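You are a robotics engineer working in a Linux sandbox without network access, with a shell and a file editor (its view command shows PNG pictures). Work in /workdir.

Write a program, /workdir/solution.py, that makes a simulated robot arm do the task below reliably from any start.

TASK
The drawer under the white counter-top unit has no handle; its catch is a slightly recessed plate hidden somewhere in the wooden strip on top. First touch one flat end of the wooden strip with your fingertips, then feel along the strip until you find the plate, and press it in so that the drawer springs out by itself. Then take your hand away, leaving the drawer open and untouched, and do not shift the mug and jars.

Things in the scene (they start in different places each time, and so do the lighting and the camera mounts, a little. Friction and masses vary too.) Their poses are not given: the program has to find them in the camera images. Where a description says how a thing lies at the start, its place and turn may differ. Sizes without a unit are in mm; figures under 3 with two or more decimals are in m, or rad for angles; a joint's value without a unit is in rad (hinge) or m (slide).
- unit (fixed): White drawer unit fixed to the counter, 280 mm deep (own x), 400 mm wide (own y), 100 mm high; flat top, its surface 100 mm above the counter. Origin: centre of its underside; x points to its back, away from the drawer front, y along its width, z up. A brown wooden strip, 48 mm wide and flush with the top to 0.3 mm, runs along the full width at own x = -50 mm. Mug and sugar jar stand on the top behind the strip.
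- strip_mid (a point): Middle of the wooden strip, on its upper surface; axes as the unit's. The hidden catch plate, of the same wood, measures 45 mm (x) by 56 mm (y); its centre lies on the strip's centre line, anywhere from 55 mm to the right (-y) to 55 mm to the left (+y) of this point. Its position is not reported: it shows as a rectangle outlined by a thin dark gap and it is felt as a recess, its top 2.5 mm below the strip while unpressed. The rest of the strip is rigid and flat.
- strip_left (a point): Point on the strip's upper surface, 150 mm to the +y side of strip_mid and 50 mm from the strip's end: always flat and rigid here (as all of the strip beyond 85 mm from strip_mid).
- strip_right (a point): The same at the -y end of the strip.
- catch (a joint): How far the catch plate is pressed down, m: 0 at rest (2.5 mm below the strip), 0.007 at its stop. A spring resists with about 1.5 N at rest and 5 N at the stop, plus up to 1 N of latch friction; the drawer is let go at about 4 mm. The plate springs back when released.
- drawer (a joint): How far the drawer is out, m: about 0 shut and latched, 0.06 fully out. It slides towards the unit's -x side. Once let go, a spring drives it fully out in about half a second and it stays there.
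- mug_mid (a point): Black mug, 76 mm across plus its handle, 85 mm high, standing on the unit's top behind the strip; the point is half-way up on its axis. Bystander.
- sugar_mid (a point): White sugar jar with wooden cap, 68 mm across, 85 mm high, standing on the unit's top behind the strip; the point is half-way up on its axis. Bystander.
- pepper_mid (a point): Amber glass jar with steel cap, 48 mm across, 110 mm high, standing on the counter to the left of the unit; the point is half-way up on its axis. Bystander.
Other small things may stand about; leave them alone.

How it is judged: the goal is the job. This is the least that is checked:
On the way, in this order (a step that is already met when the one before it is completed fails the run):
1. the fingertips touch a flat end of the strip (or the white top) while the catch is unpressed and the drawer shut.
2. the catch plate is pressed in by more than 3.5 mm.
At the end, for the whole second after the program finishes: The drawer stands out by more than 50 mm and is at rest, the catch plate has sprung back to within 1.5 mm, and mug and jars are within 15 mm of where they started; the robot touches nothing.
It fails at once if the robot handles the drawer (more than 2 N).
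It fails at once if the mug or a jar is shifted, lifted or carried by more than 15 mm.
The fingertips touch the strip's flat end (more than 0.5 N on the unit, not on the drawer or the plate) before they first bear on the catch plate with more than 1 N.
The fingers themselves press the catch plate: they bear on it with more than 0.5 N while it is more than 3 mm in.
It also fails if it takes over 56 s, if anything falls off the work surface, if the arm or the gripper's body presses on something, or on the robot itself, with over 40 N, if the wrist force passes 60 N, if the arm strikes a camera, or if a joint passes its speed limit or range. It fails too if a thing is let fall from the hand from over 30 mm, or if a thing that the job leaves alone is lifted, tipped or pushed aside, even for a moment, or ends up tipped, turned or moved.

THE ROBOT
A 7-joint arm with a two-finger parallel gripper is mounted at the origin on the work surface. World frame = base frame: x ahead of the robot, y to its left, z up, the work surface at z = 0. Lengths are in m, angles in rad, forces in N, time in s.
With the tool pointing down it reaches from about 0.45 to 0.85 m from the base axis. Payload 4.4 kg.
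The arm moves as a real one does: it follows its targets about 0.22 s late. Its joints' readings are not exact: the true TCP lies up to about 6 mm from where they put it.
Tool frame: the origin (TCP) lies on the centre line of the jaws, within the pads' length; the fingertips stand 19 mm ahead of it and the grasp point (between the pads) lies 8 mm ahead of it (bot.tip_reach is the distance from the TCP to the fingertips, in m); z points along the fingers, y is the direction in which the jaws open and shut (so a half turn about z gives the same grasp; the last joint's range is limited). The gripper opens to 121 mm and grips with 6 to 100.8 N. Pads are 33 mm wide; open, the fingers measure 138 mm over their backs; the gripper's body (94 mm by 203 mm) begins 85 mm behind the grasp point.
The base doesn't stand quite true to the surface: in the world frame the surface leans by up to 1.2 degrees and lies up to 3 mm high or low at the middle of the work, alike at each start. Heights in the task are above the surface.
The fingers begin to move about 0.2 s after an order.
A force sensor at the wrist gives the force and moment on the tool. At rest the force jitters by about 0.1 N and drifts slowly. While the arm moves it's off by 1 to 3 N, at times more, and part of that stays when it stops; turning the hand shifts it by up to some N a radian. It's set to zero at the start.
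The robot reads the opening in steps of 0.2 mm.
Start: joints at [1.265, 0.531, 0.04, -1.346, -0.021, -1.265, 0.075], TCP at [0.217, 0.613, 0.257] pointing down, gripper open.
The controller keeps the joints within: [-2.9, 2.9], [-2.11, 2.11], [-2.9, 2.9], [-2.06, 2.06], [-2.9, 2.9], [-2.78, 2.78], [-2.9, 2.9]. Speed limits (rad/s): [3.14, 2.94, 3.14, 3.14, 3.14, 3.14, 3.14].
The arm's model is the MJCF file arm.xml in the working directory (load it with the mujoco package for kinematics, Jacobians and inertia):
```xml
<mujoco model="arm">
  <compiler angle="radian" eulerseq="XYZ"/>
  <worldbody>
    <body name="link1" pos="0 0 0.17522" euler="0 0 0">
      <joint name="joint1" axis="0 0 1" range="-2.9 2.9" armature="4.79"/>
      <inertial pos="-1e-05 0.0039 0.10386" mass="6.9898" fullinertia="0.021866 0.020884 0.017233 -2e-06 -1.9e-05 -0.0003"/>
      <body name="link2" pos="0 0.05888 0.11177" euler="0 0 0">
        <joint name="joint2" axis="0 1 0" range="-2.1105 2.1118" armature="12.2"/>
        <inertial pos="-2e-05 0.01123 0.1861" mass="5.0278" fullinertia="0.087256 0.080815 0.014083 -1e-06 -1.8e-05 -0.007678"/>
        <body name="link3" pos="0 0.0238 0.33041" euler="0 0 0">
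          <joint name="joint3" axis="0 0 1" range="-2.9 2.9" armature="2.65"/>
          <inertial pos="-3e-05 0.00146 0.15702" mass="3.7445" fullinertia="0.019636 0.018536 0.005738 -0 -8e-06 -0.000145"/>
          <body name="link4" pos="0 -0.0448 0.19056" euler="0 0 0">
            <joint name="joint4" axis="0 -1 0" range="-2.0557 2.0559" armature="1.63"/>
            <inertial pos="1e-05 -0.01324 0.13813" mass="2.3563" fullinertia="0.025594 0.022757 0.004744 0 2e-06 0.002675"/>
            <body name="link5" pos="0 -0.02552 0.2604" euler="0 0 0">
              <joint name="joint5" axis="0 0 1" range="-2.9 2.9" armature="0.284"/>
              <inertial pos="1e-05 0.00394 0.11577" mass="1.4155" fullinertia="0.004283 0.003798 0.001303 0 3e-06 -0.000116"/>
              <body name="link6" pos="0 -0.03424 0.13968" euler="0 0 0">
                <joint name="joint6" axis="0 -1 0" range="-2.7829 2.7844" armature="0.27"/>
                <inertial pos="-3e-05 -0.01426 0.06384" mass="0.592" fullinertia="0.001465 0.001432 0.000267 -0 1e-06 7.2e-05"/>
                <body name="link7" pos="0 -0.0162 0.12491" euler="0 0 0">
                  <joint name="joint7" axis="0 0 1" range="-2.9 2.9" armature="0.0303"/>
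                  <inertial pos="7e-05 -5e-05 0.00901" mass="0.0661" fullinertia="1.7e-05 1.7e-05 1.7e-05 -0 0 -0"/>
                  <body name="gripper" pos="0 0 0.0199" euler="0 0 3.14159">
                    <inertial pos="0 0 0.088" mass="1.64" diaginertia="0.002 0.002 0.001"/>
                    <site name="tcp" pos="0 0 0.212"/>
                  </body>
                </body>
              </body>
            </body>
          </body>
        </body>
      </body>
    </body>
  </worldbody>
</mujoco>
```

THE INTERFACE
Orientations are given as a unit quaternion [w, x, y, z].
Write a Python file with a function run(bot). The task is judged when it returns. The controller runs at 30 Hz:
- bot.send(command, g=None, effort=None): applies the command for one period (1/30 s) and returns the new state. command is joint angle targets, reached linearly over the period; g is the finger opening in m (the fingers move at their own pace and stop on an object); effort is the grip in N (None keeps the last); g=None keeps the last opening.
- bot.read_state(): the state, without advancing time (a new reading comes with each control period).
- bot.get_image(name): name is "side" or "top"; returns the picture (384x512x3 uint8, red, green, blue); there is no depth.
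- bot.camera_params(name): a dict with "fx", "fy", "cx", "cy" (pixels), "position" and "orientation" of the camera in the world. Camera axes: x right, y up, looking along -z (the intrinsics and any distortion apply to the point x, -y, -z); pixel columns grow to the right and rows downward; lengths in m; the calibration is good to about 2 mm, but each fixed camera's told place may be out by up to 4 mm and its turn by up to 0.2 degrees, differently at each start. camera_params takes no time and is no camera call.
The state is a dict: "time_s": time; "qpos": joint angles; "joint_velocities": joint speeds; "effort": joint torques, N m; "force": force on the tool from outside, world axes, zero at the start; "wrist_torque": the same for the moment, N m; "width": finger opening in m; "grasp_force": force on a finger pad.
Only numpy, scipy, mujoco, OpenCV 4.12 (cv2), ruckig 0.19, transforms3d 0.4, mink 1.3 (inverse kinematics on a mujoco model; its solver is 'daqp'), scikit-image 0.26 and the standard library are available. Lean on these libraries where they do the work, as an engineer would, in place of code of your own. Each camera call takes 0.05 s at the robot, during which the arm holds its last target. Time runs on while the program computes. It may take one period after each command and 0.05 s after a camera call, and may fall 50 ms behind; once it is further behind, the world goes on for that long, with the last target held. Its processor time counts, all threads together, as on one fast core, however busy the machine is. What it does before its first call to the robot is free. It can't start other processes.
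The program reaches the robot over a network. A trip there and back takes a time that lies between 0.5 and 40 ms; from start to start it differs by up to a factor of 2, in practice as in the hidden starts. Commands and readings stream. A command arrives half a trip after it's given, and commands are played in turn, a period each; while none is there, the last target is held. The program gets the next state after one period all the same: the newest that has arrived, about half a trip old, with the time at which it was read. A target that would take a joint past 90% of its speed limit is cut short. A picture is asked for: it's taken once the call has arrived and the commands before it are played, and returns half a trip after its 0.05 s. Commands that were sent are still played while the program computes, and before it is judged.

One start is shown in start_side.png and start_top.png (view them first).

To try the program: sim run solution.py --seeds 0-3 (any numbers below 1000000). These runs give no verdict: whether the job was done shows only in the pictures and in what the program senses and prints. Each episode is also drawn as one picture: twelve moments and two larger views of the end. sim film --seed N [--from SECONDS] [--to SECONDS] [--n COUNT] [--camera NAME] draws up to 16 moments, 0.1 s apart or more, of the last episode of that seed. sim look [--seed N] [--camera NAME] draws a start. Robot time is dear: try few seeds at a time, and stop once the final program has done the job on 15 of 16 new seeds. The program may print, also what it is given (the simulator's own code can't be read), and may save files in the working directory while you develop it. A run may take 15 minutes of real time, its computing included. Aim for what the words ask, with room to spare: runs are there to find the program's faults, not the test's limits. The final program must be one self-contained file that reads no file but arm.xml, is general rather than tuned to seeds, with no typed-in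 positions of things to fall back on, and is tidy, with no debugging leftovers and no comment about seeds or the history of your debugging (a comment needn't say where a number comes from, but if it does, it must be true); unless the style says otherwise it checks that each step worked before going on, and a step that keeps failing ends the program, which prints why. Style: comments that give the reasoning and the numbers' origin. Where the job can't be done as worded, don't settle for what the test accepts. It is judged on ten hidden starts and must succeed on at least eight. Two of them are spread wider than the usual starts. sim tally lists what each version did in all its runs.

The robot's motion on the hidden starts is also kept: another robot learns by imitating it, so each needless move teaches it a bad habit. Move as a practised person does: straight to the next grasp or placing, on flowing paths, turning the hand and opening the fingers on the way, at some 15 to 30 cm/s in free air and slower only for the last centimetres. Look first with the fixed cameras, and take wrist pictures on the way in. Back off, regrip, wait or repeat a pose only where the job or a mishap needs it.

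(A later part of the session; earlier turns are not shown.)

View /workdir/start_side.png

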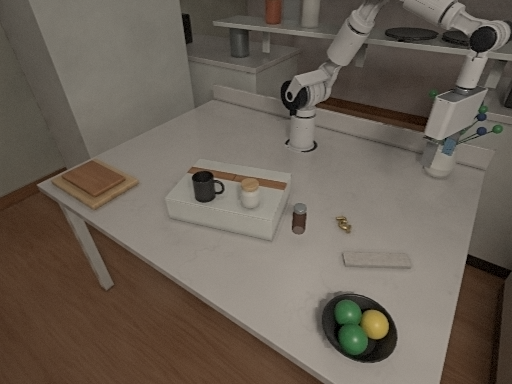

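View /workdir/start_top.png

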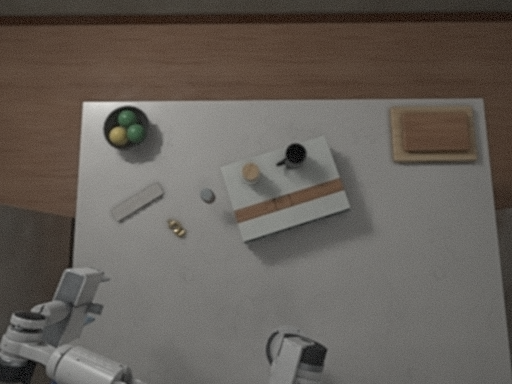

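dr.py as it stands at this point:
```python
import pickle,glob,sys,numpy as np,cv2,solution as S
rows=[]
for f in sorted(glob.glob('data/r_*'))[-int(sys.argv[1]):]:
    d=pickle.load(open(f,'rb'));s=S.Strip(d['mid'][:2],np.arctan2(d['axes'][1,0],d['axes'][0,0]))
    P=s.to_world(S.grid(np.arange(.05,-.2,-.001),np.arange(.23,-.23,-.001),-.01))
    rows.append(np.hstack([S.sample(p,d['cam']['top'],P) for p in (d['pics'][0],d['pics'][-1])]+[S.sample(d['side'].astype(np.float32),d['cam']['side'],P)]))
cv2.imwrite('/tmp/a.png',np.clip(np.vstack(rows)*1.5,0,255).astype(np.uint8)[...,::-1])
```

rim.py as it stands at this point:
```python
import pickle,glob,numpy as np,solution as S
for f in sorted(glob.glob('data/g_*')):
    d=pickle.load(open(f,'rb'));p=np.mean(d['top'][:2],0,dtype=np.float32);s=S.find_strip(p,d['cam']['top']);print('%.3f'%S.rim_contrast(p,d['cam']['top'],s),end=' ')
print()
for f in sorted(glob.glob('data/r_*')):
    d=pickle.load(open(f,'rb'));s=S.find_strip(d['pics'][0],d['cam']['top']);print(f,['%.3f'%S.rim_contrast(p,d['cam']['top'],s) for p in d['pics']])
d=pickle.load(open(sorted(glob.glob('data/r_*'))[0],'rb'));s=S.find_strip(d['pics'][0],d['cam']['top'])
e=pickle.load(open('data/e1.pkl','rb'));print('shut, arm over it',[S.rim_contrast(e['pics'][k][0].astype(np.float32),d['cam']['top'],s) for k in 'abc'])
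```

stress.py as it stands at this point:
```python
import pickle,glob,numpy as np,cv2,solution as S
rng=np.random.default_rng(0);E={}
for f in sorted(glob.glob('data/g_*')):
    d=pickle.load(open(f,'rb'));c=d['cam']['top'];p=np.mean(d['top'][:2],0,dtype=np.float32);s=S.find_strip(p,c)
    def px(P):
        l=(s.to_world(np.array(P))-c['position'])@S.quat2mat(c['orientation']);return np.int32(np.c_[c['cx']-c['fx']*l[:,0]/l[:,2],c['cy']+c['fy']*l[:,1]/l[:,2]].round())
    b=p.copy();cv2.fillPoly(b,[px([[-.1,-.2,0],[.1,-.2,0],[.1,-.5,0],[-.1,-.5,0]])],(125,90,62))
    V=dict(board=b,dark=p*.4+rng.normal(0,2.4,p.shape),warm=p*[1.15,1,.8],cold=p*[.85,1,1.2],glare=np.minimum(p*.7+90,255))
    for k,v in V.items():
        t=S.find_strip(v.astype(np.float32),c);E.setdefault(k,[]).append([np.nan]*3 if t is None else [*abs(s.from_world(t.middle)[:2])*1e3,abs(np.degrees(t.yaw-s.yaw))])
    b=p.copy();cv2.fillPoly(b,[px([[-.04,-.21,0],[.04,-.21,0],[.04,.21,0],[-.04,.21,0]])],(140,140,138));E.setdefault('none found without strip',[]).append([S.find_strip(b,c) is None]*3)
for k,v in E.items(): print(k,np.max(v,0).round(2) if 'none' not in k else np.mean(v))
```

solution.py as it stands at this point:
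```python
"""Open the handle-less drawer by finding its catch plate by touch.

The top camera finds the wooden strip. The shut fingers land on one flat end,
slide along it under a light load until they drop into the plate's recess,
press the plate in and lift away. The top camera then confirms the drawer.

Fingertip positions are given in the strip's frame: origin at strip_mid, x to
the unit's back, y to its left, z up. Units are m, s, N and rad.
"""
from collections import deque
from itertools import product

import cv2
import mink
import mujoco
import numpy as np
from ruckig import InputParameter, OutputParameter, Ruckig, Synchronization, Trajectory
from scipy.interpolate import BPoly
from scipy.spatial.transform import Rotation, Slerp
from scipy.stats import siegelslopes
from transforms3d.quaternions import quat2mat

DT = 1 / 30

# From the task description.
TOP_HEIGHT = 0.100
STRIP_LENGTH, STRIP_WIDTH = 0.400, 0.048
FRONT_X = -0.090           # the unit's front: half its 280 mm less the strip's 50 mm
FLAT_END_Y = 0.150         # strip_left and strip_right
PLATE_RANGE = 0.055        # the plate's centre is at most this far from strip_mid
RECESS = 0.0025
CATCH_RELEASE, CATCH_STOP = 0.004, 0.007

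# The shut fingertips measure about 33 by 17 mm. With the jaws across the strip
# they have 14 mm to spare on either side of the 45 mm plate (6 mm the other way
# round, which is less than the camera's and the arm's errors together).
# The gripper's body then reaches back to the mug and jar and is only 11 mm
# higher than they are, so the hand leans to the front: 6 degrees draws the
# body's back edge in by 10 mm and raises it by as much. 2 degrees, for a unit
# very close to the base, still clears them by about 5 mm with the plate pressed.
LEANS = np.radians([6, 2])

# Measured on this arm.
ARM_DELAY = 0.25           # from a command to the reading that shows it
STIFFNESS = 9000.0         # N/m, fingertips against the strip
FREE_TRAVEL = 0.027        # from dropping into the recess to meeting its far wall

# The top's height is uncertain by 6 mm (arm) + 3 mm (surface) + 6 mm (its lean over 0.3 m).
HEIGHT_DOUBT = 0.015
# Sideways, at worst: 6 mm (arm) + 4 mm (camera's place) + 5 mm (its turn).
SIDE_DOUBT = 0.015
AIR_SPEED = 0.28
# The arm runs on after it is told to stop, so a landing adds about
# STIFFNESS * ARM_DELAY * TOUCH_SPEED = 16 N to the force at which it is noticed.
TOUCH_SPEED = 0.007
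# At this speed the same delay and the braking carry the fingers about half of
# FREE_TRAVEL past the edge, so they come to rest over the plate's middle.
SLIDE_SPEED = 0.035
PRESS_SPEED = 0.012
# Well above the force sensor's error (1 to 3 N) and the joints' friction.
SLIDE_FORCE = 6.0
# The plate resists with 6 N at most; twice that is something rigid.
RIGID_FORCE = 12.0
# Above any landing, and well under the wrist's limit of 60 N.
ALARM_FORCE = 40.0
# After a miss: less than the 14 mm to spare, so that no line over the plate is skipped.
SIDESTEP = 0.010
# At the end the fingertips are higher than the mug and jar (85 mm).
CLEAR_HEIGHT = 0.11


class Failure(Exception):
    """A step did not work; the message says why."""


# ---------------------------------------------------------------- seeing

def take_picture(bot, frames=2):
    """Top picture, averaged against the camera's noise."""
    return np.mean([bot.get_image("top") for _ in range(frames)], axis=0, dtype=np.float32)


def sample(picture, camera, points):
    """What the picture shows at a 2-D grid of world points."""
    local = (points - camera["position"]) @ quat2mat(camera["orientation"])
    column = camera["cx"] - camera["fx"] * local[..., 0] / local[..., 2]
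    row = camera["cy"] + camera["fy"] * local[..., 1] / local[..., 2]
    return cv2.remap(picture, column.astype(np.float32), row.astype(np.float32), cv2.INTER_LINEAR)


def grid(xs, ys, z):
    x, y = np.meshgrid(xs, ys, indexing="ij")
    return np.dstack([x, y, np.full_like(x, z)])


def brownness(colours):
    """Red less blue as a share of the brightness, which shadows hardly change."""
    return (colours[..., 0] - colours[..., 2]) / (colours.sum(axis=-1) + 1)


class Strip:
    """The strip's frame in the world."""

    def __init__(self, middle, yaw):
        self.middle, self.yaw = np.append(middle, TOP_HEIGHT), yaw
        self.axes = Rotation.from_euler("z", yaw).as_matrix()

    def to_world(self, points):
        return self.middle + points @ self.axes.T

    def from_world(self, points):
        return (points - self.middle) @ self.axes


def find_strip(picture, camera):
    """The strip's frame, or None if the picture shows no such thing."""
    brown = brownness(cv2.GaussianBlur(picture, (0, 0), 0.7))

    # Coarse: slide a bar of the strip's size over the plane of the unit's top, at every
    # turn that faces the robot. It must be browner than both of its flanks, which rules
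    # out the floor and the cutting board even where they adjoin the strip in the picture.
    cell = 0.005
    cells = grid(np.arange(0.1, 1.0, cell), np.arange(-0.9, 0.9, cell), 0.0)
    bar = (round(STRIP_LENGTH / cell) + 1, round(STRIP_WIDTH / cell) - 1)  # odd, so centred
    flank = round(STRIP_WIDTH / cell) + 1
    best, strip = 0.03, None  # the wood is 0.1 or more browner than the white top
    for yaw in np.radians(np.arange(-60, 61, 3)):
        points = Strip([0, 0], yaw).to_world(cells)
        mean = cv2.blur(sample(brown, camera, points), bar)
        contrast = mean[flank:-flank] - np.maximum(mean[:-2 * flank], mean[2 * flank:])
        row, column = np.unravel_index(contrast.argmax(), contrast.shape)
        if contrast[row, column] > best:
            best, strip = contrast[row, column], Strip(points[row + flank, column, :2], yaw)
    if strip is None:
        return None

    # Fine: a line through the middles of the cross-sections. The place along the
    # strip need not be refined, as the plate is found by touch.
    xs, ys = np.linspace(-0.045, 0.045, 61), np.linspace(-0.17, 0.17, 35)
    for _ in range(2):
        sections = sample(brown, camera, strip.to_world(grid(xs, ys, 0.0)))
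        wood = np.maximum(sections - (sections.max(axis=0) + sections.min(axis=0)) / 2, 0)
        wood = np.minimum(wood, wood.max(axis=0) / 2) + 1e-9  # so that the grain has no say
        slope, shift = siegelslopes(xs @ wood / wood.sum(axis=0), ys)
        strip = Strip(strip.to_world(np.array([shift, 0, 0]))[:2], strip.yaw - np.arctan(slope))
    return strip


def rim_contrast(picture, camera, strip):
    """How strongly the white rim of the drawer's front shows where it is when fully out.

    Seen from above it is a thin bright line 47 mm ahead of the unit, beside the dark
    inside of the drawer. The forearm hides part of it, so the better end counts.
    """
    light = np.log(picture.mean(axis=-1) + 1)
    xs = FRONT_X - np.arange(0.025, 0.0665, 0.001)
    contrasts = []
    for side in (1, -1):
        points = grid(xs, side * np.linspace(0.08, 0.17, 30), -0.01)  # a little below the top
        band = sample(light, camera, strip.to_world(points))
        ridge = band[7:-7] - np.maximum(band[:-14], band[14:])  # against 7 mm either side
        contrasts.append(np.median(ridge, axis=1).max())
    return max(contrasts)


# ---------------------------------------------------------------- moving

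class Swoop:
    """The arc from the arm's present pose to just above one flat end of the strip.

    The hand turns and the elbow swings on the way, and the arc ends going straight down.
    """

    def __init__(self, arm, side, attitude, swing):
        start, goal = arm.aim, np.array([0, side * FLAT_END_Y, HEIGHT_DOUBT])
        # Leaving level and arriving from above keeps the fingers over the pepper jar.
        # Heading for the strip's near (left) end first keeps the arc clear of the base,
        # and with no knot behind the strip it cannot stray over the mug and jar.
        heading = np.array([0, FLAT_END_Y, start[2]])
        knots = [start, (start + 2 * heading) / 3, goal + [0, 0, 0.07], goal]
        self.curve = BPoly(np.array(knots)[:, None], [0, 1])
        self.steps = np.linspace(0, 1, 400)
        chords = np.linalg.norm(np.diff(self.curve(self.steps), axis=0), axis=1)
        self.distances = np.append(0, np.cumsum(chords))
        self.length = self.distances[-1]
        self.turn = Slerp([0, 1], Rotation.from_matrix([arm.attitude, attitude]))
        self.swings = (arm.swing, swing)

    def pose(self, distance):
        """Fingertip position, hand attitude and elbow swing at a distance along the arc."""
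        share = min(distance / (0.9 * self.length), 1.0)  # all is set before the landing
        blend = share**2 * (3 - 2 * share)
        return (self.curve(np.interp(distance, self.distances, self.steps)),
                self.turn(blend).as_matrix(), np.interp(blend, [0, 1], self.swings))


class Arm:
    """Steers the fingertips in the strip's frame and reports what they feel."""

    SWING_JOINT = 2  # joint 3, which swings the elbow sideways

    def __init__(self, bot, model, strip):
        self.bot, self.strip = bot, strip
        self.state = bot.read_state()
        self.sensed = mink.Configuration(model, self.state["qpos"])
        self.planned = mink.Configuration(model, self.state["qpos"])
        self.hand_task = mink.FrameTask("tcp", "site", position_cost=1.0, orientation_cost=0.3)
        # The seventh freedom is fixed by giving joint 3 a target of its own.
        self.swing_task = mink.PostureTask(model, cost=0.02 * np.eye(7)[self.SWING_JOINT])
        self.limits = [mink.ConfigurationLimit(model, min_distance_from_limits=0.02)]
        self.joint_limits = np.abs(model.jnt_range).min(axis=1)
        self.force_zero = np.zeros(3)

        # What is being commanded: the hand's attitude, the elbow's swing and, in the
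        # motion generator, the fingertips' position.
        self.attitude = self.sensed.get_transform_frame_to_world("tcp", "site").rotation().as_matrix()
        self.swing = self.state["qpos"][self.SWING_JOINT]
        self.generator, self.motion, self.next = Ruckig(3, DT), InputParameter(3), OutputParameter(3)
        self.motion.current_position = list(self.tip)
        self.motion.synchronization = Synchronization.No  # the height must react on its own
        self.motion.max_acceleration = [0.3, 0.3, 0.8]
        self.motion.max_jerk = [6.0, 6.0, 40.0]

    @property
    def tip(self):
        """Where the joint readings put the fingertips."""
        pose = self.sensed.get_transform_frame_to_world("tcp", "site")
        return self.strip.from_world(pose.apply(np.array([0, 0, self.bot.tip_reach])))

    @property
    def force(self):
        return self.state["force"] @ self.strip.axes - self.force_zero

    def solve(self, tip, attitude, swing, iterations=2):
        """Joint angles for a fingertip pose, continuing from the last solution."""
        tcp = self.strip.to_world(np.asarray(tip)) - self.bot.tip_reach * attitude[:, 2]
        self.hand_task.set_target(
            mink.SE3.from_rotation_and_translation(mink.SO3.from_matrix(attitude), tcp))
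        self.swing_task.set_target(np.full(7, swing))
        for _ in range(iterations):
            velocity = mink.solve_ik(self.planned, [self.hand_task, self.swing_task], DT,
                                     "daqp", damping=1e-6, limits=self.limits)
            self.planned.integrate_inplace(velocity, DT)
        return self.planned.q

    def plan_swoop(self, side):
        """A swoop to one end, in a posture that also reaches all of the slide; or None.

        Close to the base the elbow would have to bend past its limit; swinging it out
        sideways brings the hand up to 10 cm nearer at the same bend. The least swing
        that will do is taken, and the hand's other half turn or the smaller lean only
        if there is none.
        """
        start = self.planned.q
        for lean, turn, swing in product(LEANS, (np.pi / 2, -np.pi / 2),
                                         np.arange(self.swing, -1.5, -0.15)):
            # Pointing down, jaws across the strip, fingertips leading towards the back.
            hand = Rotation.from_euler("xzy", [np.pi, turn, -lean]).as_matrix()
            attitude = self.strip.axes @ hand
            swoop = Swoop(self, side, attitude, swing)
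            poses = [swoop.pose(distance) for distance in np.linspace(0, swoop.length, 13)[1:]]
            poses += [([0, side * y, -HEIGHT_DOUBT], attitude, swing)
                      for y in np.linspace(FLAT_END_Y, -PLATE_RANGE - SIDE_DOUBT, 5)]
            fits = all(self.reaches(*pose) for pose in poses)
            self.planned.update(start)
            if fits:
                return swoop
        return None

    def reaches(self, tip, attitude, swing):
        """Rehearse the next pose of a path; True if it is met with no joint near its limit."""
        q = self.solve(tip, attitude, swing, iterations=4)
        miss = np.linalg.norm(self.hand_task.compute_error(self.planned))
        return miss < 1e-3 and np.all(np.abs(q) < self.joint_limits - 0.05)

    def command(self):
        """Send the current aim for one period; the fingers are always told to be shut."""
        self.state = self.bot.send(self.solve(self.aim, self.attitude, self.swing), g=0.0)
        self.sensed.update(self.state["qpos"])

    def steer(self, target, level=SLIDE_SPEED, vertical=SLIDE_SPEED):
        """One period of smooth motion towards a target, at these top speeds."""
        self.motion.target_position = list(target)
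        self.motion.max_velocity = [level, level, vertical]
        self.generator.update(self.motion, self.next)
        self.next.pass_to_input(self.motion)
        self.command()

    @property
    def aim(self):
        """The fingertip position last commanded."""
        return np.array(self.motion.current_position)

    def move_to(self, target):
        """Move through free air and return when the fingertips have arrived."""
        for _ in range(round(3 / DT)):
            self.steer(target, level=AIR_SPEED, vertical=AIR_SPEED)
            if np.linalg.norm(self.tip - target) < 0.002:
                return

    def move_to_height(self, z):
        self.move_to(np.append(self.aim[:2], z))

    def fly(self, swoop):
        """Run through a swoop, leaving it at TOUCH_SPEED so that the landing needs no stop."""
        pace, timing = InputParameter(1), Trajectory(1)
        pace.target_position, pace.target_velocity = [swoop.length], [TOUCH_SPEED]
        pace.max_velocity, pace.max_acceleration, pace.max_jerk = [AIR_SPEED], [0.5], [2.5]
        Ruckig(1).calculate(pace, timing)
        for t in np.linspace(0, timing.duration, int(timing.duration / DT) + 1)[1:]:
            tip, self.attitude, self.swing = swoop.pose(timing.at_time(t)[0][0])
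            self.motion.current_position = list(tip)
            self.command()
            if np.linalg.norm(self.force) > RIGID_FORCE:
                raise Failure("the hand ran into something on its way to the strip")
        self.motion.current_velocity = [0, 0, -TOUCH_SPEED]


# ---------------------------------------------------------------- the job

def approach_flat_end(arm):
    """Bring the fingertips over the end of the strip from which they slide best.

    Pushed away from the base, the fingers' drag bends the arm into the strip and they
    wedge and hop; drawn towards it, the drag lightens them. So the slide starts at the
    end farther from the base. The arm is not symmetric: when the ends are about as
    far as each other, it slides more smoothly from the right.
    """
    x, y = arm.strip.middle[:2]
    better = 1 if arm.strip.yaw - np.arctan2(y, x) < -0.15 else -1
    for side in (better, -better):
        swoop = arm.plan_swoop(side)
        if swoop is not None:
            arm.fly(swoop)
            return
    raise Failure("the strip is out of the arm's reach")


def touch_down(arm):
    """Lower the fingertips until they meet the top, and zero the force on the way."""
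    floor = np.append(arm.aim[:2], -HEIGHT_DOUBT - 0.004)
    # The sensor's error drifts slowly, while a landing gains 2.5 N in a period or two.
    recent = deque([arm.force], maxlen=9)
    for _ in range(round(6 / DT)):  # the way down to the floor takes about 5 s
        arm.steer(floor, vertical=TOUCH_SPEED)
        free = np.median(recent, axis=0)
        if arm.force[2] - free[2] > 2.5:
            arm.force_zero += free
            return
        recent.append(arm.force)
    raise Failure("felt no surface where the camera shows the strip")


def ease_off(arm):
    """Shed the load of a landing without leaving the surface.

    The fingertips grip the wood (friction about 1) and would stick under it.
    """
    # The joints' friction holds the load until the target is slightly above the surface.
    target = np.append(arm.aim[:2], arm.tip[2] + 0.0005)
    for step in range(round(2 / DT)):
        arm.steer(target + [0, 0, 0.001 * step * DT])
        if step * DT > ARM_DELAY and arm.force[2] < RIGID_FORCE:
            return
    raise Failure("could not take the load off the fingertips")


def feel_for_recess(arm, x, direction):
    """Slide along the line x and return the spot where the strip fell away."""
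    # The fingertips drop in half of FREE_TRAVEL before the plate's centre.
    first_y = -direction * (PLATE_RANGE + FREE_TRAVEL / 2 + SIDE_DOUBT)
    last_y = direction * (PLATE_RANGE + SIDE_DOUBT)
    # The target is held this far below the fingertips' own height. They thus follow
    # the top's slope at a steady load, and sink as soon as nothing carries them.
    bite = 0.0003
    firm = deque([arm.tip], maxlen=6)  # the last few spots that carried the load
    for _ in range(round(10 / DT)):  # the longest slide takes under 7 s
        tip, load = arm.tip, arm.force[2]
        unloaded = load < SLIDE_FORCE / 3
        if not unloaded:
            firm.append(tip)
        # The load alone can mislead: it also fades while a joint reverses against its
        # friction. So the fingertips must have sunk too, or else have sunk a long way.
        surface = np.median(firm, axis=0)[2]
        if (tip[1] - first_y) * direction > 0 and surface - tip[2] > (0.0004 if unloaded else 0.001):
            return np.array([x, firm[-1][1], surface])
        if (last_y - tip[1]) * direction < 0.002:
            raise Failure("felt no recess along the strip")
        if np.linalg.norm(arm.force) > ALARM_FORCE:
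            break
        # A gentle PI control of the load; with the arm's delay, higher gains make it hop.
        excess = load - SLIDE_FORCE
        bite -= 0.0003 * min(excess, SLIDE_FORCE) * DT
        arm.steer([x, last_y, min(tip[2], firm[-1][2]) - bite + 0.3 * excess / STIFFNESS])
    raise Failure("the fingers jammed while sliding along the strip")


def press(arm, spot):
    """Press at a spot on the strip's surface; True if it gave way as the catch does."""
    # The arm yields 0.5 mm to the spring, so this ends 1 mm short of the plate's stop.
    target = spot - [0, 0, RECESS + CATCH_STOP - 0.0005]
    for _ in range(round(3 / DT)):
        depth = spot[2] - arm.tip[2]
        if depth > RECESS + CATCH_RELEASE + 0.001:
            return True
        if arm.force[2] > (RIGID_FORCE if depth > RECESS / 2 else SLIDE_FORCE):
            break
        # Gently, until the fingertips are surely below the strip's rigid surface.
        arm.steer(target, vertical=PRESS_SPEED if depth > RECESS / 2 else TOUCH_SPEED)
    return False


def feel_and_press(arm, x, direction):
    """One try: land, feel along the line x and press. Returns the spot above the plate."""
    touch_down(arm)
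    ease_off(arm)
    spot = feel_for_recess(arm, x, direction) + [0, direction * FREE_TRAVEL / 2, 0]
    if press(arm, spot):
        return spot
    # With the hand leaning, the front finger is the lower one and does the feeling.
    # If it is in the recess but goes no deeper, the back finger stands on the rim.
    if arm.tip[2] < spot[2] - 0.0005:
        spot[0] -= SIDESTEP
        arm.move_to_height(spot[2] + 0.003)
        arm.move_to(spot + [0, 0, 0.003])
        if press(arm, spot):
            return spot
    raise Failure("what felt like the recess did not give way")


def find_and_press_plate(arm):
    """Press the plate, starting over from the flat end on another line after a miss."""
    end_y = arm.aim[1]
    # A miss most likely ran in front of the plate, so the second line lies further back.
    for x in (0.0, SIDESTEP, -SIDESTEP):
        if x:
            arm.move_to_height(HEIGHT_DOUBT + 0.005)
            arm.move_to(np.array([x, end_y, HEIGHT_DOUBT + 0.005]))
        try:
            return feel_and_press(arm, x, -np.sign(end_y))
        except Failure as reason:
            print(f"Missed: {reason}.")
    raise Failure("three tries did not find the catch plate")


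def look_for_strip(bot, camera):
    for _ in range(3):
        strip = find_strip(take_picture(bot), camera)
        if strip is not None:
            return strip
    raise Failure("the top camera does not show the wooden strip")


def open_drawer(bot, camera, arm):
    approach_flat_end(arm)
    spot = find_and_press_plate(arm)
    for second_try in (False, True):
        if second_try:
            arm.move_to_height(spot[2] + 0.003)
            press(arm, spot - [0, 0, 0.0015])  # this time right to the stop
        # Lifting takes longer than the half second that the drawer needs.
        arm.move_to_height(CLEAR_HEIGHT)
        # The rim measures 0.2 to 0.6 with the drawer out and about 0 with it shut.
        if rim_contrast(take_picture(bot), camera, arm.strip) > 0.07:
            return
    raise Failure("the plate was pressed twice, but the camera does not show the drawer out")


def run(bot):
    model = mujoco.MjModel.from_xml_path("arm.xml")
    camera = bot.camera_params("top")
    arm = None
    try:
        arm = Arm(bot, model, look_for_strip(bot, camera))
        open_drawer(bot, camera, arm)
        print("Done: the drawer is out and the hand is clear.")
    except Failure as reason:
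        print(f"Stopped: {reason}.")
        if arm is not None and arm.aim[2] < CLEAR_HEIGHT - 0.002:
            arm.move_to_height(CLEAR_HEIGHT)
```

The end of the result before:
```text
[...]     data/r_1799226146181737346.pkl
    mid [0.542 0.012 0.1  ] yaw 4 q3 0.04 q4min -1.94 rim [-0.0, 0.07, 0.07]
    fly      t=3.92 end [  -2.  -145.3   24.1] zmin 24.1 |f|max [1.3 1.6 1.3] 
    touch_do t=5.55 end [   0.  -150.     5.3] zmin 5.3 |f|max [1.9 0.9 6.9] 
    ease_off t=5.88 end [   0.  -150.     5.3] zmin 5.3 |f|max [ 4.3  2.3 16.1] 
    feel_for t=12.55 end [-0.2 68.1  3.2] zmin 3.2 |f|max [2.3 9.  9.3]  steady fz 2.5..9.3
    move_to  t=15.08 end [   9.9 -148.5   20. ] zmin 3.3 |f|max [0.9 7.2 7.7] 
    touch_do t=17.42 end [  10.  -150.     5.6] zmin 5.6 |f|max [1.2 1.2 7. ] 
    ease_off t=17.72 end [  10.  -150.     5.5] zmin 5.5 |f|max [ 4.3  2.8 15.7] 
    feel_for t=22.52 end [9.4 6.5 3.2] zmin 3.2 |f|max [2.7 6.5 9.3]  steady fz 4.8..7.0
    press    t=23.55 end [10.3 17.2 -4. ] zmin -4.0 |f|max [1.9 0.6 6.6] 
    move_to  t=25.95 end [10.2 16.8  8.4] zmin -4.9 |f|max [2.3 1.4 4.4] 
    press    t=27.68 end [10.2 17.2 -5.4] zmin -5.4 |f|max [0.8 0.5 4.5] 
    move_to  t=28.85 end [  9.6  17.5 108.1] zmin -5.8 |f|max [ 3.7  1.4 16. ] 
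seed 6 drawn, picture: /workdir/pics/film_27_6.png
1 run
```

```bash
cd /workdir; export OMP_NUM_THREADS=1; python dr.py 2; python rim.py | tail -3; cat > fp.py <<'E'
import pickle,glob,numpy as np,cv2,solution as S
for f in sorted(glob.glob('data/g_*')):
    d=pickle.load(open(f,'rb'));c=d['cam']['top'];p=np.mean(d['top'][:2],0,dtype=np.float32);s=S.find_strip(p,c)
    l=(s.to_world(np.array([[-.04,-.21,0],[.04,-.21,0],[.04,.21,0],[-.04,.21,0]]))-c['position'])@S.quat2mat(c['orientation'])
    b=p.copy();cv2.fillPoly(b,[np.int32(np.c_[c['cx']-c['fx']*l[:,0]/l[:,2],c['cy']+c['fy']*l[:,1]/l[:,2]].round())],(140,140,138))
    o=[]
    for im in (p,np.minimum(p*.7+90,255),b):
        t=S.find_strip(im,c)
        if t is None: o.append('None');continue
        x=S.sample(S.brownness(cv2.GaussianBlur(im,(0,0),.7)),c,t.to_world(S.grid(np.linspace(-.045,.045,61),np.linspace(-.17,.17,35),0.)))
        k=x[25:36].mean(0)-np.maximum(x[:6].mean(0),x[-6:].mean(0));o.append('%s p20 %.3f med %.3f'%(t.middle[:2].round(2),np.percentile(k,20),np.median(k)))
    print(*o,sep=' | ')
E
python fp.py
```

View /tmp/a.png

```text
data/r_1799226134298238225.pkl ['-0.002', '0.413', '0.421']
data/r_1799226146181737346.pkl ['-0.002', '0.387', '0.430']
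shut, arm over it [np.float32(0.004001379), np.float32(0.006995678), np.float32(-0.0040462017)]
[0.55 0.06] p20 0.152 med 0.156 | [0.55 0.06] p20 0.054 med 0.055 | [0.76 0.61] p20 -0.003 med -0.000
[0.5  0.01] p20 0.133 med 0.136 | [0.5  0.01] p20 0.038 med 0.043 | [0.75 0.58] p20 -0.001 med 0.000
[ 0.62 -0.1 ] p20 0.154 med 0.157 | [ 0.62 -0.1 ] p20 0.055 med 0.059 | [0.75 0.62] p20 -0.003 med 0.000
[ 0.6  -0.02] p20 0.145 med 0.164 | [ 0.6  -0.02] p20 0.056 med 0.056 | [0.76 0.6 ] p20 -0.010 med -0.000
[ 0.44 -0.02] p20 0.134 med 0.138 | [ 0.45 -0.02] p20 0.043 med 0.047 | [0.74 0.57] p20 -0.001 med 0.000
[0.49 0.1 ] p20 0.139 med 0.143 | [0.49 0.09] p20 0.050 med 0.051 | [0.75 0.59] p20 -0.002 med -0.000
[0.56 0.01] p20 0.112 med 0.120 | [0.56 0.01] p20 0.042 med 0.045 | [0.75 0.56] p20 -0.000 med 0.000
[0.49 0.  ] p20 0.139 med 0.142 | [0.49 0.  ] p20 0.041 med 0.048 | [0.74 0.57] p20 -0.001 med -0.000
[ 0.53 -0.04] p20 0.128 med 0.135 | [ 0.53 -0.04] p20 0.049 med 0.050 | [0.78 0.65] p20 -0.005 med 0.001
[ 0.49 -0.09] p20 0.139 med 0.142 | [ 0.49 -0.09] p20 0.050 med 0.053 | [0.75 0.55] p20 -0.002 med -0.000
[ 0.47 -0.  ] p20 0.132 med 0.135 | [0.47 0.  ] p20 0.042 med 0.046 | [0.75 0.57] p20 -0.002 med -0.000
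[ 0.52 -0.03] p20 0.157 med 0.161 | [ 0.52 -0.03] p20 0.053 med 0.056 | [0.74 0.56] p20 -0.001 med 0.000
```

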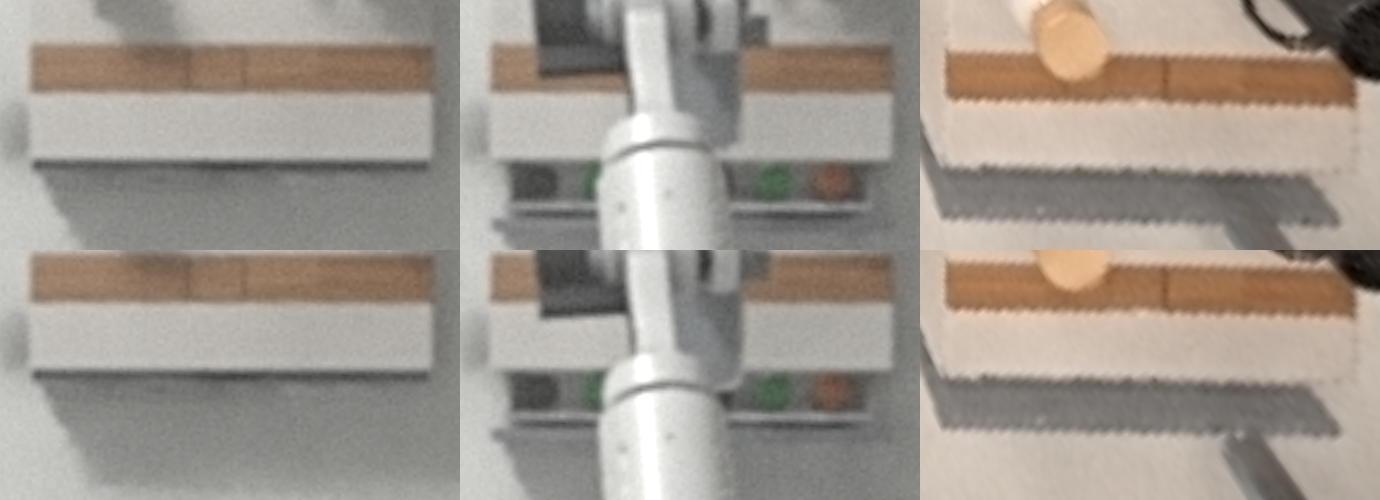

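```bash
cd /workdir; export OMP_NUM_THREADS=1; python - <<'E'
s=open('solution.py').read()
def rep(a,b):
    global s
    assert s.count(a)==1,a
    s=s.replace(a,b)
rep('''    brown = brownness(cv2.GaussianBlur(picture, (0, 0), 0.7))
''','''    brown = brownness(cv2.GaussianBlur(picture, (0, 0), 0.7))
    # The wood is 0.11 to 0.16 browner than white, which fills most of the view. The cap
    # stops a small gaudy thing, such as a lemon, from outweighing it.
    brown = np.clip(brown - np.median(brown), -0.1, 0.2)
''')
rep('''    best, strip = 0.03, None  # the wood is 0.1 or more browner than the white top
''','''    best, strip = -np.inf, None
''')
rep('''[row + flank, column, :2], yaw)
    if strip is None:
        return None
''','''[row + flank, column, :2], yaw)
''')
rep('''strip.yaw - np.arctan(slope))
    return strip
''','''strip.yaw - np.arctan(slope))

    # A real strip stands out from both flanks in at least four of five cross-sections.
    stand_out = sections[len(xs) // 2] - np.maximum(sections[0], sections[-1])
    return strip if np.percentile(stand_out, 20) > 0.025 else None
''')
rep('''    # Sideways''' if False else '''        # Pointing down, jaws across''','''        # Pointing down, jaws across''')
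rep("press(arm, spot - [0, 0, 0.0015])  # this time right to the stop","press(arm, spot - [0, 0, 0.0015])  # right to the stop; the camera judges it")
rep('''    for _ in range(round(6 / DT)):  # the way''','''    for _ in range(round(6 / DT)):  # the way''')
open('solution.py','w').write(s)
E
python stress.py; python fp.py | cut -c1-110 | head -4; sim run solution.py --seeds 100-103
```

```text
board [0.06 5.   0.04]
dark [0.29 5.01 0.24]
warm [0.03 0.   0.01]
cold [0.03 0.   0.01]
glare [0.47 5.   0.1 ]
none found without strip 1.0
[0.55 0.06] p20 0.152 med 0.156 | [0.55 0.06] p20 0.054 med 0.055 | None
[0.5  0.01] p20 0.133 med 0.136 | [0.5  0.01] p20 0.038 med 0.043 | None
[ 0.62 -0.1 ] p20 0.154 med 0.157 | [ 0.62 -0.1 ] p20 0.055 med 0.059 | None
[ 0.6  -0.02] p20 0.145 med 0.164 | [ 0.6  -0.02] p20 0.056 med 0.056 | None
seed 100: ran (14.24 s)
  peaks (forces smoothed over 0.04 s; joint_speed as a share of its limit): {'wrist_N': 17.15, 'joint_speed': 0.27}
  printed:
    Done: the drawer is out and the hand is clear.
seed 101: ran (14.74 s)
  peaks (forces smoothed over 0.04 s; joint_speed as a share of its limit): {'wrist_N': 12.07, 'joint_speed': 0.33}
  printed:
    Done: the drawer is out and the hand is clear.
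seed 102: ran (13.82 s, 0.06 s of it while the program computed)
  peaks (forces smoothed over 0.04 s; joint_speed as a share of its limit): {'wrist_N': 24.33, 'joint_speed': 0.42}
  printed:
    Done: the drawer is out and the hand is clear.
seed 103: ran (12.61 s, 0.05 s of it while the program computed)
  peaks (forces smoothed over 0.04 s; joint_speed as a share of its limit): {'wrist_N': 15.73, 'joint_speed': 0.31}
  printed:
    Done: the drawer is out and the hand is clear.
seed 100 drawn, picture: /workdir/pics/film_31_100.png
seed 101 drawn, picture: /workdir/pics/film_31_101.png
seed 102 drawn, picture: /workdir/pics/film_31_102.png
seed 103 drawn, picture: /workdir/pics/film_31_103.png
4 run
```

```bash
cd /workdir; sim run solution.py --seeds 104-107 | grep -v drawn; sim run solution.py --seeds 108-111 | grep -v drawn
```

View /workdir/pics/film_31_102.png

```text
seed 104: ran (12.29 s, 0.06 s of it while the program computed)
  peaks (forces smoothed over 0.04 s; joint_speed as a share of its limit): {'wrist_N': 19.59, 'joint_speed': 0.31}
  printed:
    Done: the drawer is out and the hand is clear.
seed 105: ran (14.02 s, 0.05 s of it while the program computed)
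  peaks (forces smoothed over 0.04 s; joint_speed as a share of its limit): {'wrist_N': 14.95, 'joint_speed': 0.18}
  printed:
    Done: the drawer is out and the hand is clear.
seed 106: ran (14.59 s, 0.06 s of it while the program computed)
  peaks (forces smoothed over 0.04 s; joint_speed as a share of its limit): {'wrist_N': 16.12, 'joint_speed': 0.21}
  printed:
    Done: the drawer is out and the hand is clear.
seed 107: ran (12.34 s, 0.05 s of it while the program computed)
  peaks (forces smoothed over 0.04 s; joint_speed as a share of its limit): {'wrist_N': 11.54, 'joint_speed': 0.36}
  printed:
    Done: the drawer is out and the hand is clear.
4 run
seed 108: ran (12.18 s)
  peaks (forces smoothed over 0.04 s; joint_speed as a share of its limit): {'wrist_N': 14.4, 'joint_speed': 0.23}
  printed:
    Done: the drawer is out and the hand is clear.
seed 109: ran (12.77 s)
  peaks (forces smoothed over 0.04 s; joint_speed as a share of its limit): {'wrist_N': 17.94, 'joint_speed': 0.29}
  printed:
    Done: the drawer is out and the hand is clear.
seed 110: ran (14.84 s)
  peaks (forces smoothed over 0.04 s; joint_speed as a share of its limit): {'wrist_N': 11.76, 'joint_speed': 0.23}
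  printed:
    Done: the drawer is out and the hand is clear.
seed 111: ran (12.37 s)
  peaks (forces smoothed over 0.04 s; joint_speed as a share of its limit): {'wrist_N': 12.07, 'joint_speed': 0.36}
  printed:
    Done: the drawer is out and the hand is clear.
4 run
```

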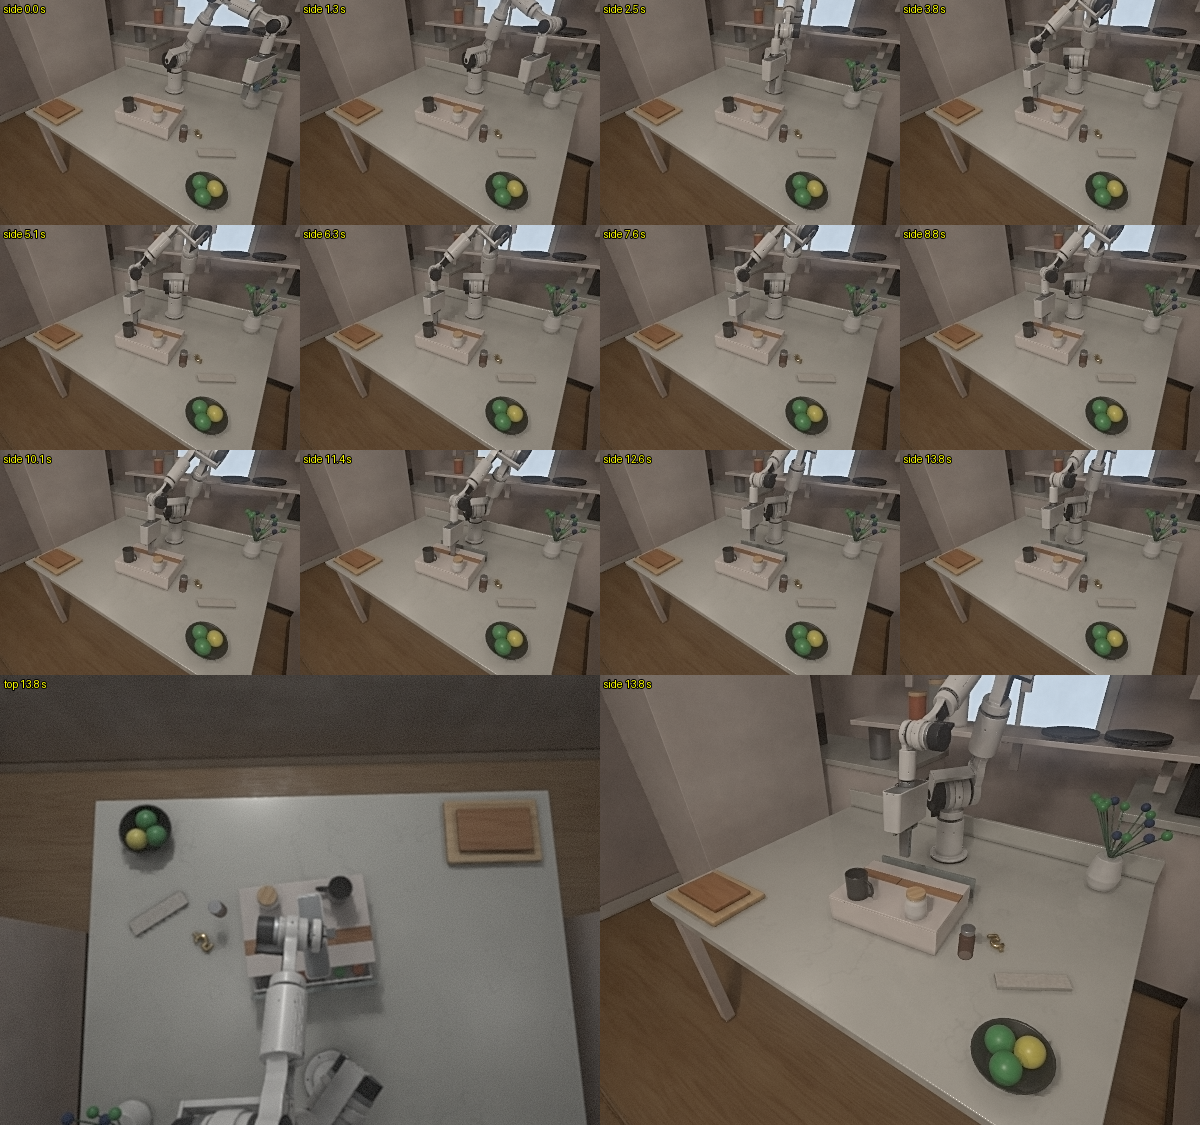

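```bash
cd /workdir; sim run solution.py --seeds 112-115 | grep -v drawn; sim tally; python - <<'E'
import cv2,glob,numpy as np
T=[]
for s in range(100,116):
    im=cv2.imread(glob.glob(f'pics/film_*_{s}.png')[0]);t=np.hstack([im[780:1040,190:470],im[790:1050,770:1020]]);t=np.clip(t*1.3,0,255).astype(np.uint8)
    cv2.putText(t,str(s),(4,18),0,.6,(0,255,255),2);T.append(t)
cv2.imwrite('/tmp/a.png',np.vstack([np.hstack(T[i:i+4]) for i in range(0,16,4)]))
E
```

View /tmp/a.png

```bash
cd /workdir; sed -n '/^# -* the job/,$p' solution.py; awk 'length>102' solution.py
```

```text
seed 112: ran (12.98 s)
  peaks (forces smoothed over 0.04 s; joint_speed as a share of its limit): {'wrist_N': 12.38, 'joint_speed': 0.17}
  printed:
    Done: the drawer is out and the hand is clear.
seed 113: ran (16.02 s, 0.05 s of it while the program computed)
  peaks (forces smoothed over 0.04 s; joint_speed as a share of its limit): {'wrist_N': 16.16, 'joint_speed': 0.2}
  printed:
    Done: the drawer is out and the hand is clear.
seed 114: ran (14.95 s, 0.05 s of it while the program computed)
  peaks (forces smoothed over 0.04 s; joint_speed as a share of its limit): {'wrist_N': 16.55, 'joint_speed': 0.43}
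  printed:
    Done: the drawer is out and the hand is clear.
seed 115: ran (14.19 s, 0.05 s of it while the program computed)
  peaks (forces smoothed over 0.04 s; joint_speed as a share of its limit): {'wrist_N': 14.86, 'joint_speed': 0.24}
  printed:
    Done: the drawer is out and the hand is clear.
4 run
version 1, grab.py: 12 runs, on seeds 0-11; peak wrist force 0 N, highest fall 0 mm, largest shift of a thing to be left alone 0 mm
version 2, exp1.py: 1 runs, on seeds 0; peak wrist force 22 N, highest fall 0 mm, largest shift of a thing to be left alone 0 mm
version 3, dev.py: 2 runs, on seeds 0-1; peak wrist force 26 N, highest fall 0 mm, largest shift of a thing to be left alone 0 mm
version 4, dev.py: 4 runs, on seeds 2-5; peak wrist force 47 N, highest fall 0 mm, largest shift of a thing to be left alone 0 mm
version 5, dev.py: 2 runs, on seeds 3,5; peak wrist force 36 N, highest fall 0 mm, largest shift of a thing to be left alone 0 mm
version 6, dev.py: 4 runs, on seeds 2-3,5-6; peak wrist force 17 N, highest fall 0 mm, largest shift of a thing to be left alone 0 mm
version 7, dev_off.py: 1 runs, on seeds 6; peak wrist force 15 N, highest fall 0 mm, largest shift of a thing to be left alone 0 mm
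version 8, dev_off.py: 1 runs, on seeds 6; peak wrist force 17 N, highest fall 0 mm, largest shift of a thing to be left alone 0 mm
version 9, solution.py as it stands: 16 runs, on seeds 100-115; peak wrist force 24 N, highest fall 0 mm, largest shift of a thing to be left alone 0 mm
```

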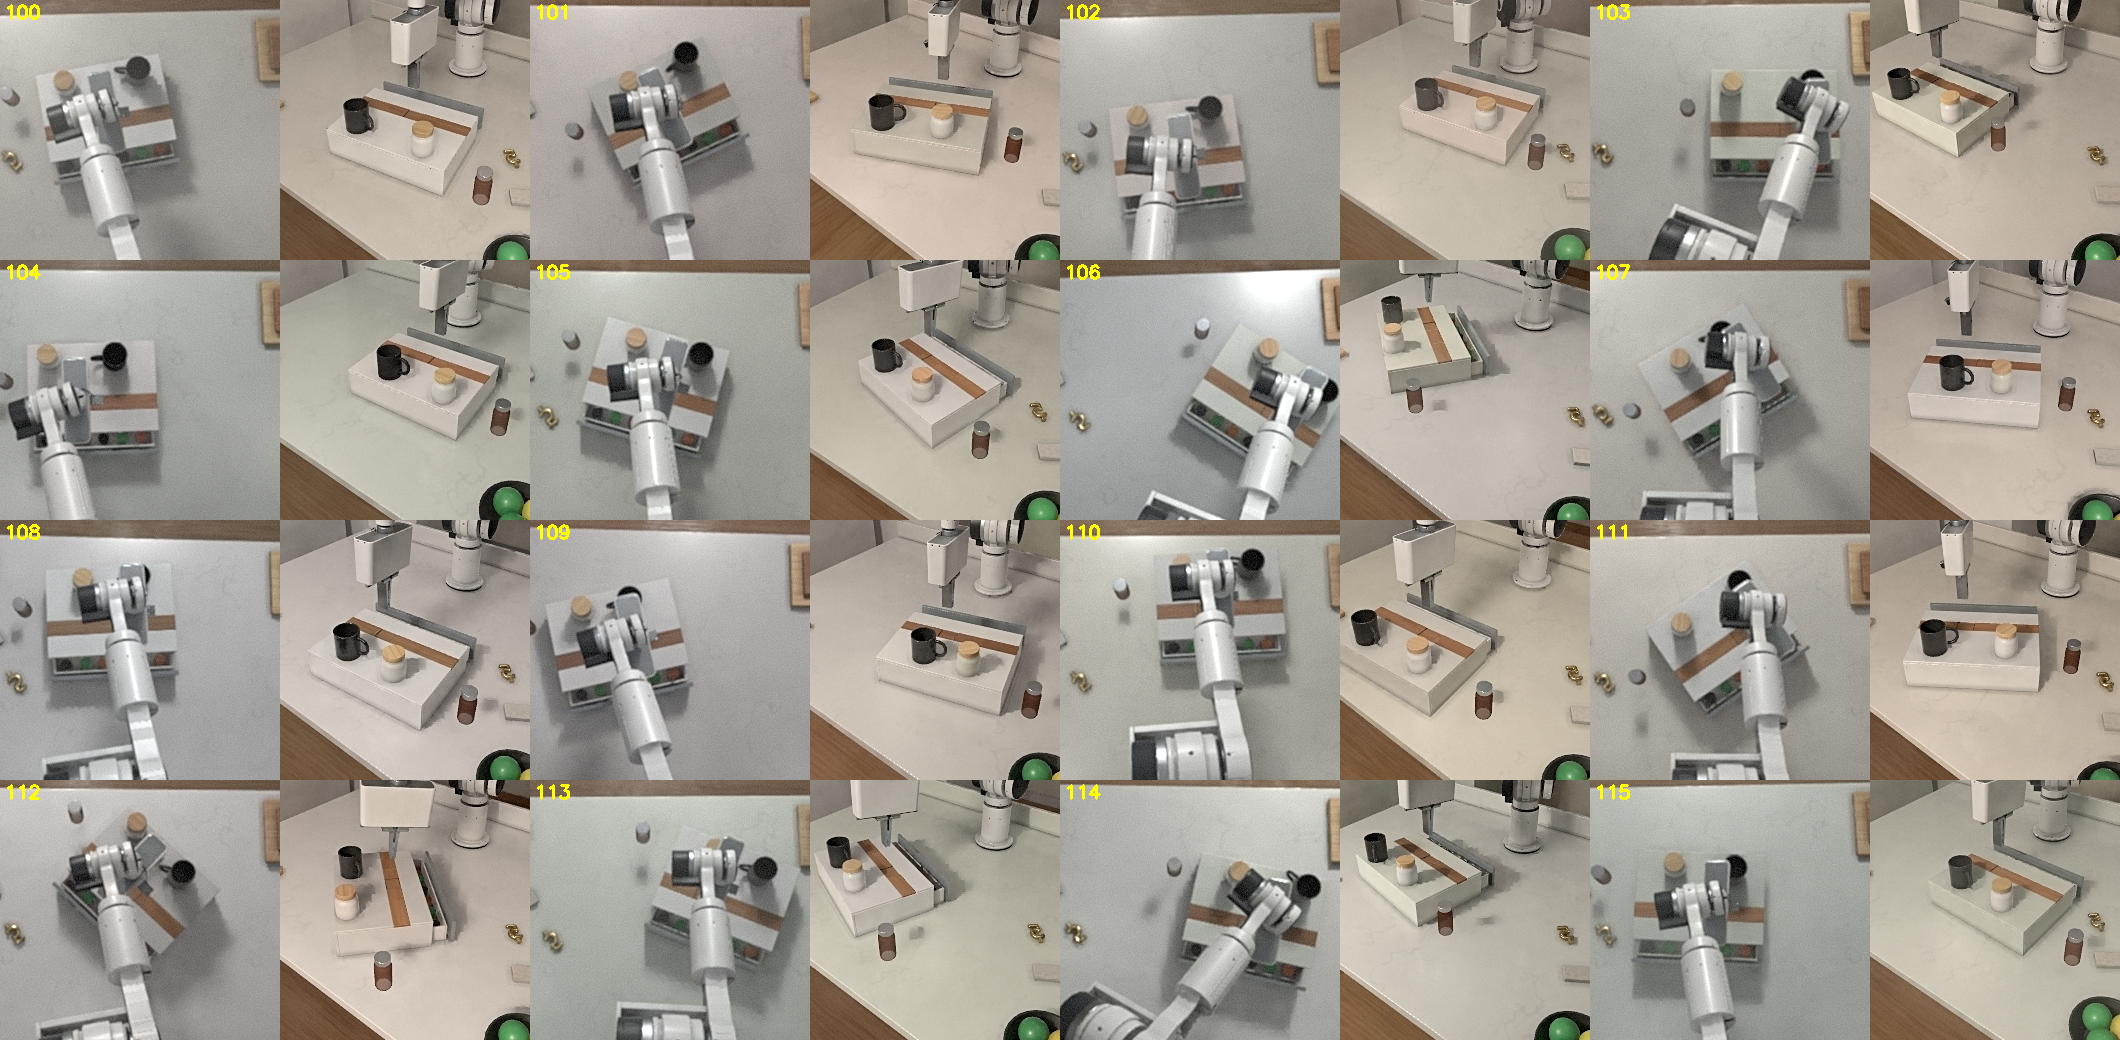

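```text
# ---------------------------------------------------------------- the job

def approach_flat_end(arm):
    """Bring the fingertips over the end of the strip from which they slide best.

    Pushed away from the base, the fingers' drag bends the arm into the strip and they
    wedge and hop; drawn towards it, the drag lightens them. So the slide starts at the
    end farther from the base. The arm is not symmetric: when the ends are about as
    far as each other, it slides more smoothly from the right.
    """
    x, y = arm.strip.middle[:2]
    better = 1 if arm.strip.yaw - np.arctan2(y, x) < -0.15 else -1
    for side in (better, -better):
        swoop = arm.plan_swoop(side)
        if swoop is not None:
            arm.fly(swoop)
            return
    raise Failure("the strip is out of the arm's reach")


def touch_down(arm):
    """Lower the fingertips until they meet the top, and zero the force on the way."""
    floor = np.append(arm.aim[:2], -HEIGHT_DOUBT - 0.004)
    # The sensor's error drifts slowly, while a landing gains 2.5 N in a period or two.
    recent = deque([arm.force], maxlen=9)
    for _ in range(round(6 / DT)):  # the way down to the floor takes about 5 s
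        arm.steer(floor, vertical=TOUCH_SPEED)
        free = np.median(recent, axis=0)
        if arm.force[2] - free[2] > 2.5:
            arm.force_zero += free
            return
        recent.append(arm.force)
    raise Failure("felt no surface where the camera shows the strip")


def ease_off(arm):
    """Shed the load of a landing without leaving the surface.

    The fingertips grip the wood (friction about 1) and would stick under it.
    """
    # The joints' friction holds the load until the target is slightly above the surface.
    target = np.append(arm.aim[:2], arm.tip[2] + 0.0005)
    for step in range(round(2 / DT)):
        arm.steer(target + [0, 0, 0.001 * step * DT])
        if step * DT > ARM_DELAY and arm.force[2] < RIGID_FORCE:
            return
    raise Failure("could not take the load off the fingertips")


def feel_for_recess(arm, x, direction):
    """Slide along the line x and return the spot where the strip fell away."""
    # The fingertips drop in half of FREE_TRAVEL before the plate's centre.
    first_y = -direction * (PLATE_RANGE + FREE_TRAVEL / 2 + SIDE_DOUBT)
    last_y = direction * (PLATE_RANGE + SIDE_DOUBT)
    # The target is held this far below the fingertips' own height. They thus follow
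    # the top's slope at a steady load, and sink as soon as nothing carries them.
    bite = 0.0003
    firm = deque([arm.tip], maxlen=6)  # the last few spots that carried the load
    for _ in range(round(10 / DT)):  # the longest slide takes under 7 s
        tip, load = arm.tip, arm.force[2]
        unloaded = load < SLIDE_FORCE / 3
        if not unloaded:
            firm.append(tip)
        # The load alone can mislead: it also fades while a joint reverses against its
        # friction. So the fingertips must have sunk too, or else have sunk a long way.
        surface = np.median(firm, axis=0)[2]
        if (tip[1] - first_y) * direction > 0 and surface - tip[2] > (0.0004 if unloaded else 0.001):
            return np.array([x, firm[-1][1], surface])
        if (last_y - tip[1]) * direction < 0.002:
            raise Failure("felt no recess along the strip")
        if np.linalg.norm(arm.force) > ALARM_FORCE:
            break
        # A gentle PI control of the load; with the arm's delay, higher gains make it hop.
        excess = load - SLIDE_FORCE
        bite -= 0.0003 * min(excess, SLIDE_FORCE) * DT
        arm.steer([x, last_y, min(tip[2], firm[-1][2]) - bite + 0.3 * excess / STIFFNESS])
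    raise Failure("the fingers jammed while sliding along the strip")


def press(arm, spot):
    """Press at a spot on the strip's surface; True if it gave way as the catch does."""
    # The arm yields 0.5 mm to the spring, so this ends 1 mm short of the plate's stop.
    target = spot - [0, 0, RECESS + CATCH_STOP - 0.0005]
    for _ in range(round(3 / DT)):
        depth = spot[2] - arm.tip[2]
        if depth > RECESS + CATCH_RELEASE + 0.001:
            return True
        if arm.force[2] > (RIGID_FORCE if depth > RECESS / 2 else SLIDE_FORCE):
            break
        # Gently, until the fingertips are surely below the strip's rigid surface.
        arm.steer(target, vertical=PRESS_SPEED if depth > RECESS / 2 else TOUCH_SPEED)
    return False


def feel_and_press(arm, x, direction):
    """One try: land, feel along the line x and press. Returns the spot above the plate."""
    touch_down(arm)
    ease_off(arm)
    spot = feel_for_recess(arm, x, direction) + [0, direction * FREE_TRAVEL / 2, 0]
    if press(arm, spot):
        return spot
    # With the hand leaning, the front finger is the lower one and does the feeling.
    # If it is in the recess but goes no deeper, the back finger stands on the rim.
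    if arm.tip[2] < spot[2] - 0.0005:
        spot[0] -= SIDESTEP
        arm.move_to_height(spot[2] + 0.003)
        arm.move_to(spot + [0, 0, 0.003])
        if press(arm, spot):
            return spot
    raise Failure("what felt like the recess did not give way")


def find_and_press_plate(arm):
    """Press the plate, starting over from the flat end on another line after a miss."""
    end_y = arm.aim[1]
    # A miss most likely ran in front of the plate, so the second line lies further back.
    for x in (0.0, SIDESTEP, -SIDESTEP):
        if x:
            arm.move_to_height(HEIGHT_DOUBT + 0.005)
            arm.move_to(np.array([x, end_y, HEIGHT_DOUBT + 0.005]))
        try:
            return feel_and_press(arm, x, -np.sign(end_y))
        except Failure as reason:
            print(f"Missed: {reason}.")
    raise Failure("three tries did not find the catch plate")


def look_for_strip(bot, camera):
    for _ in range(3):
        strip = find_strip(take_picture(bot), camera)
        if strip is not None:
            return strip
    raise Failure("the top camera does not show the wooden strip")


def open_drawer(bot, camera, arm):
    approach_flat_end(arm)
    spot = find_and_press_plate(arm)
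    for second_try in (False, True):
        if second_try:
            arm.move_to_height(spot[2] + 0.003)
            press(arm, spot - [0, 0, 0.0015])  # right to the stop; the camera judges it
        # Lifting takes longer than the half second that the drawer needs.
        arm.move_to_height(CLEAR_HEIGHT)
        # The rim measures 0.2 to 0.6 with the drawer out and about 0 with it shut.
        if rim_contrast(take_picture(bot), camera, arm.strip) > 0.07:
            return
    raise Failure("the plate was pressed twice, but the camera does not show the drawer out")


def run(bot):
    model = mujoco.MjModel.from_xml_path("arm.xml")
    camera = bot.camera_params("top")
    arm = None
    try:
        arm = Arm(bot, model, look_for_strip(bot, camera))
        open_drawer(bot, camera, arm)
        print("Done: the drawer is out and the hand is clear.")
    except Failure as reason:
        print(f"Stopped: {reason}.")
        if arm is not None and arm.aim[2] < CLEAR_HEIGHT - 0.002:
            arm.move_to_height(CLEAR_HEIGHT)
```

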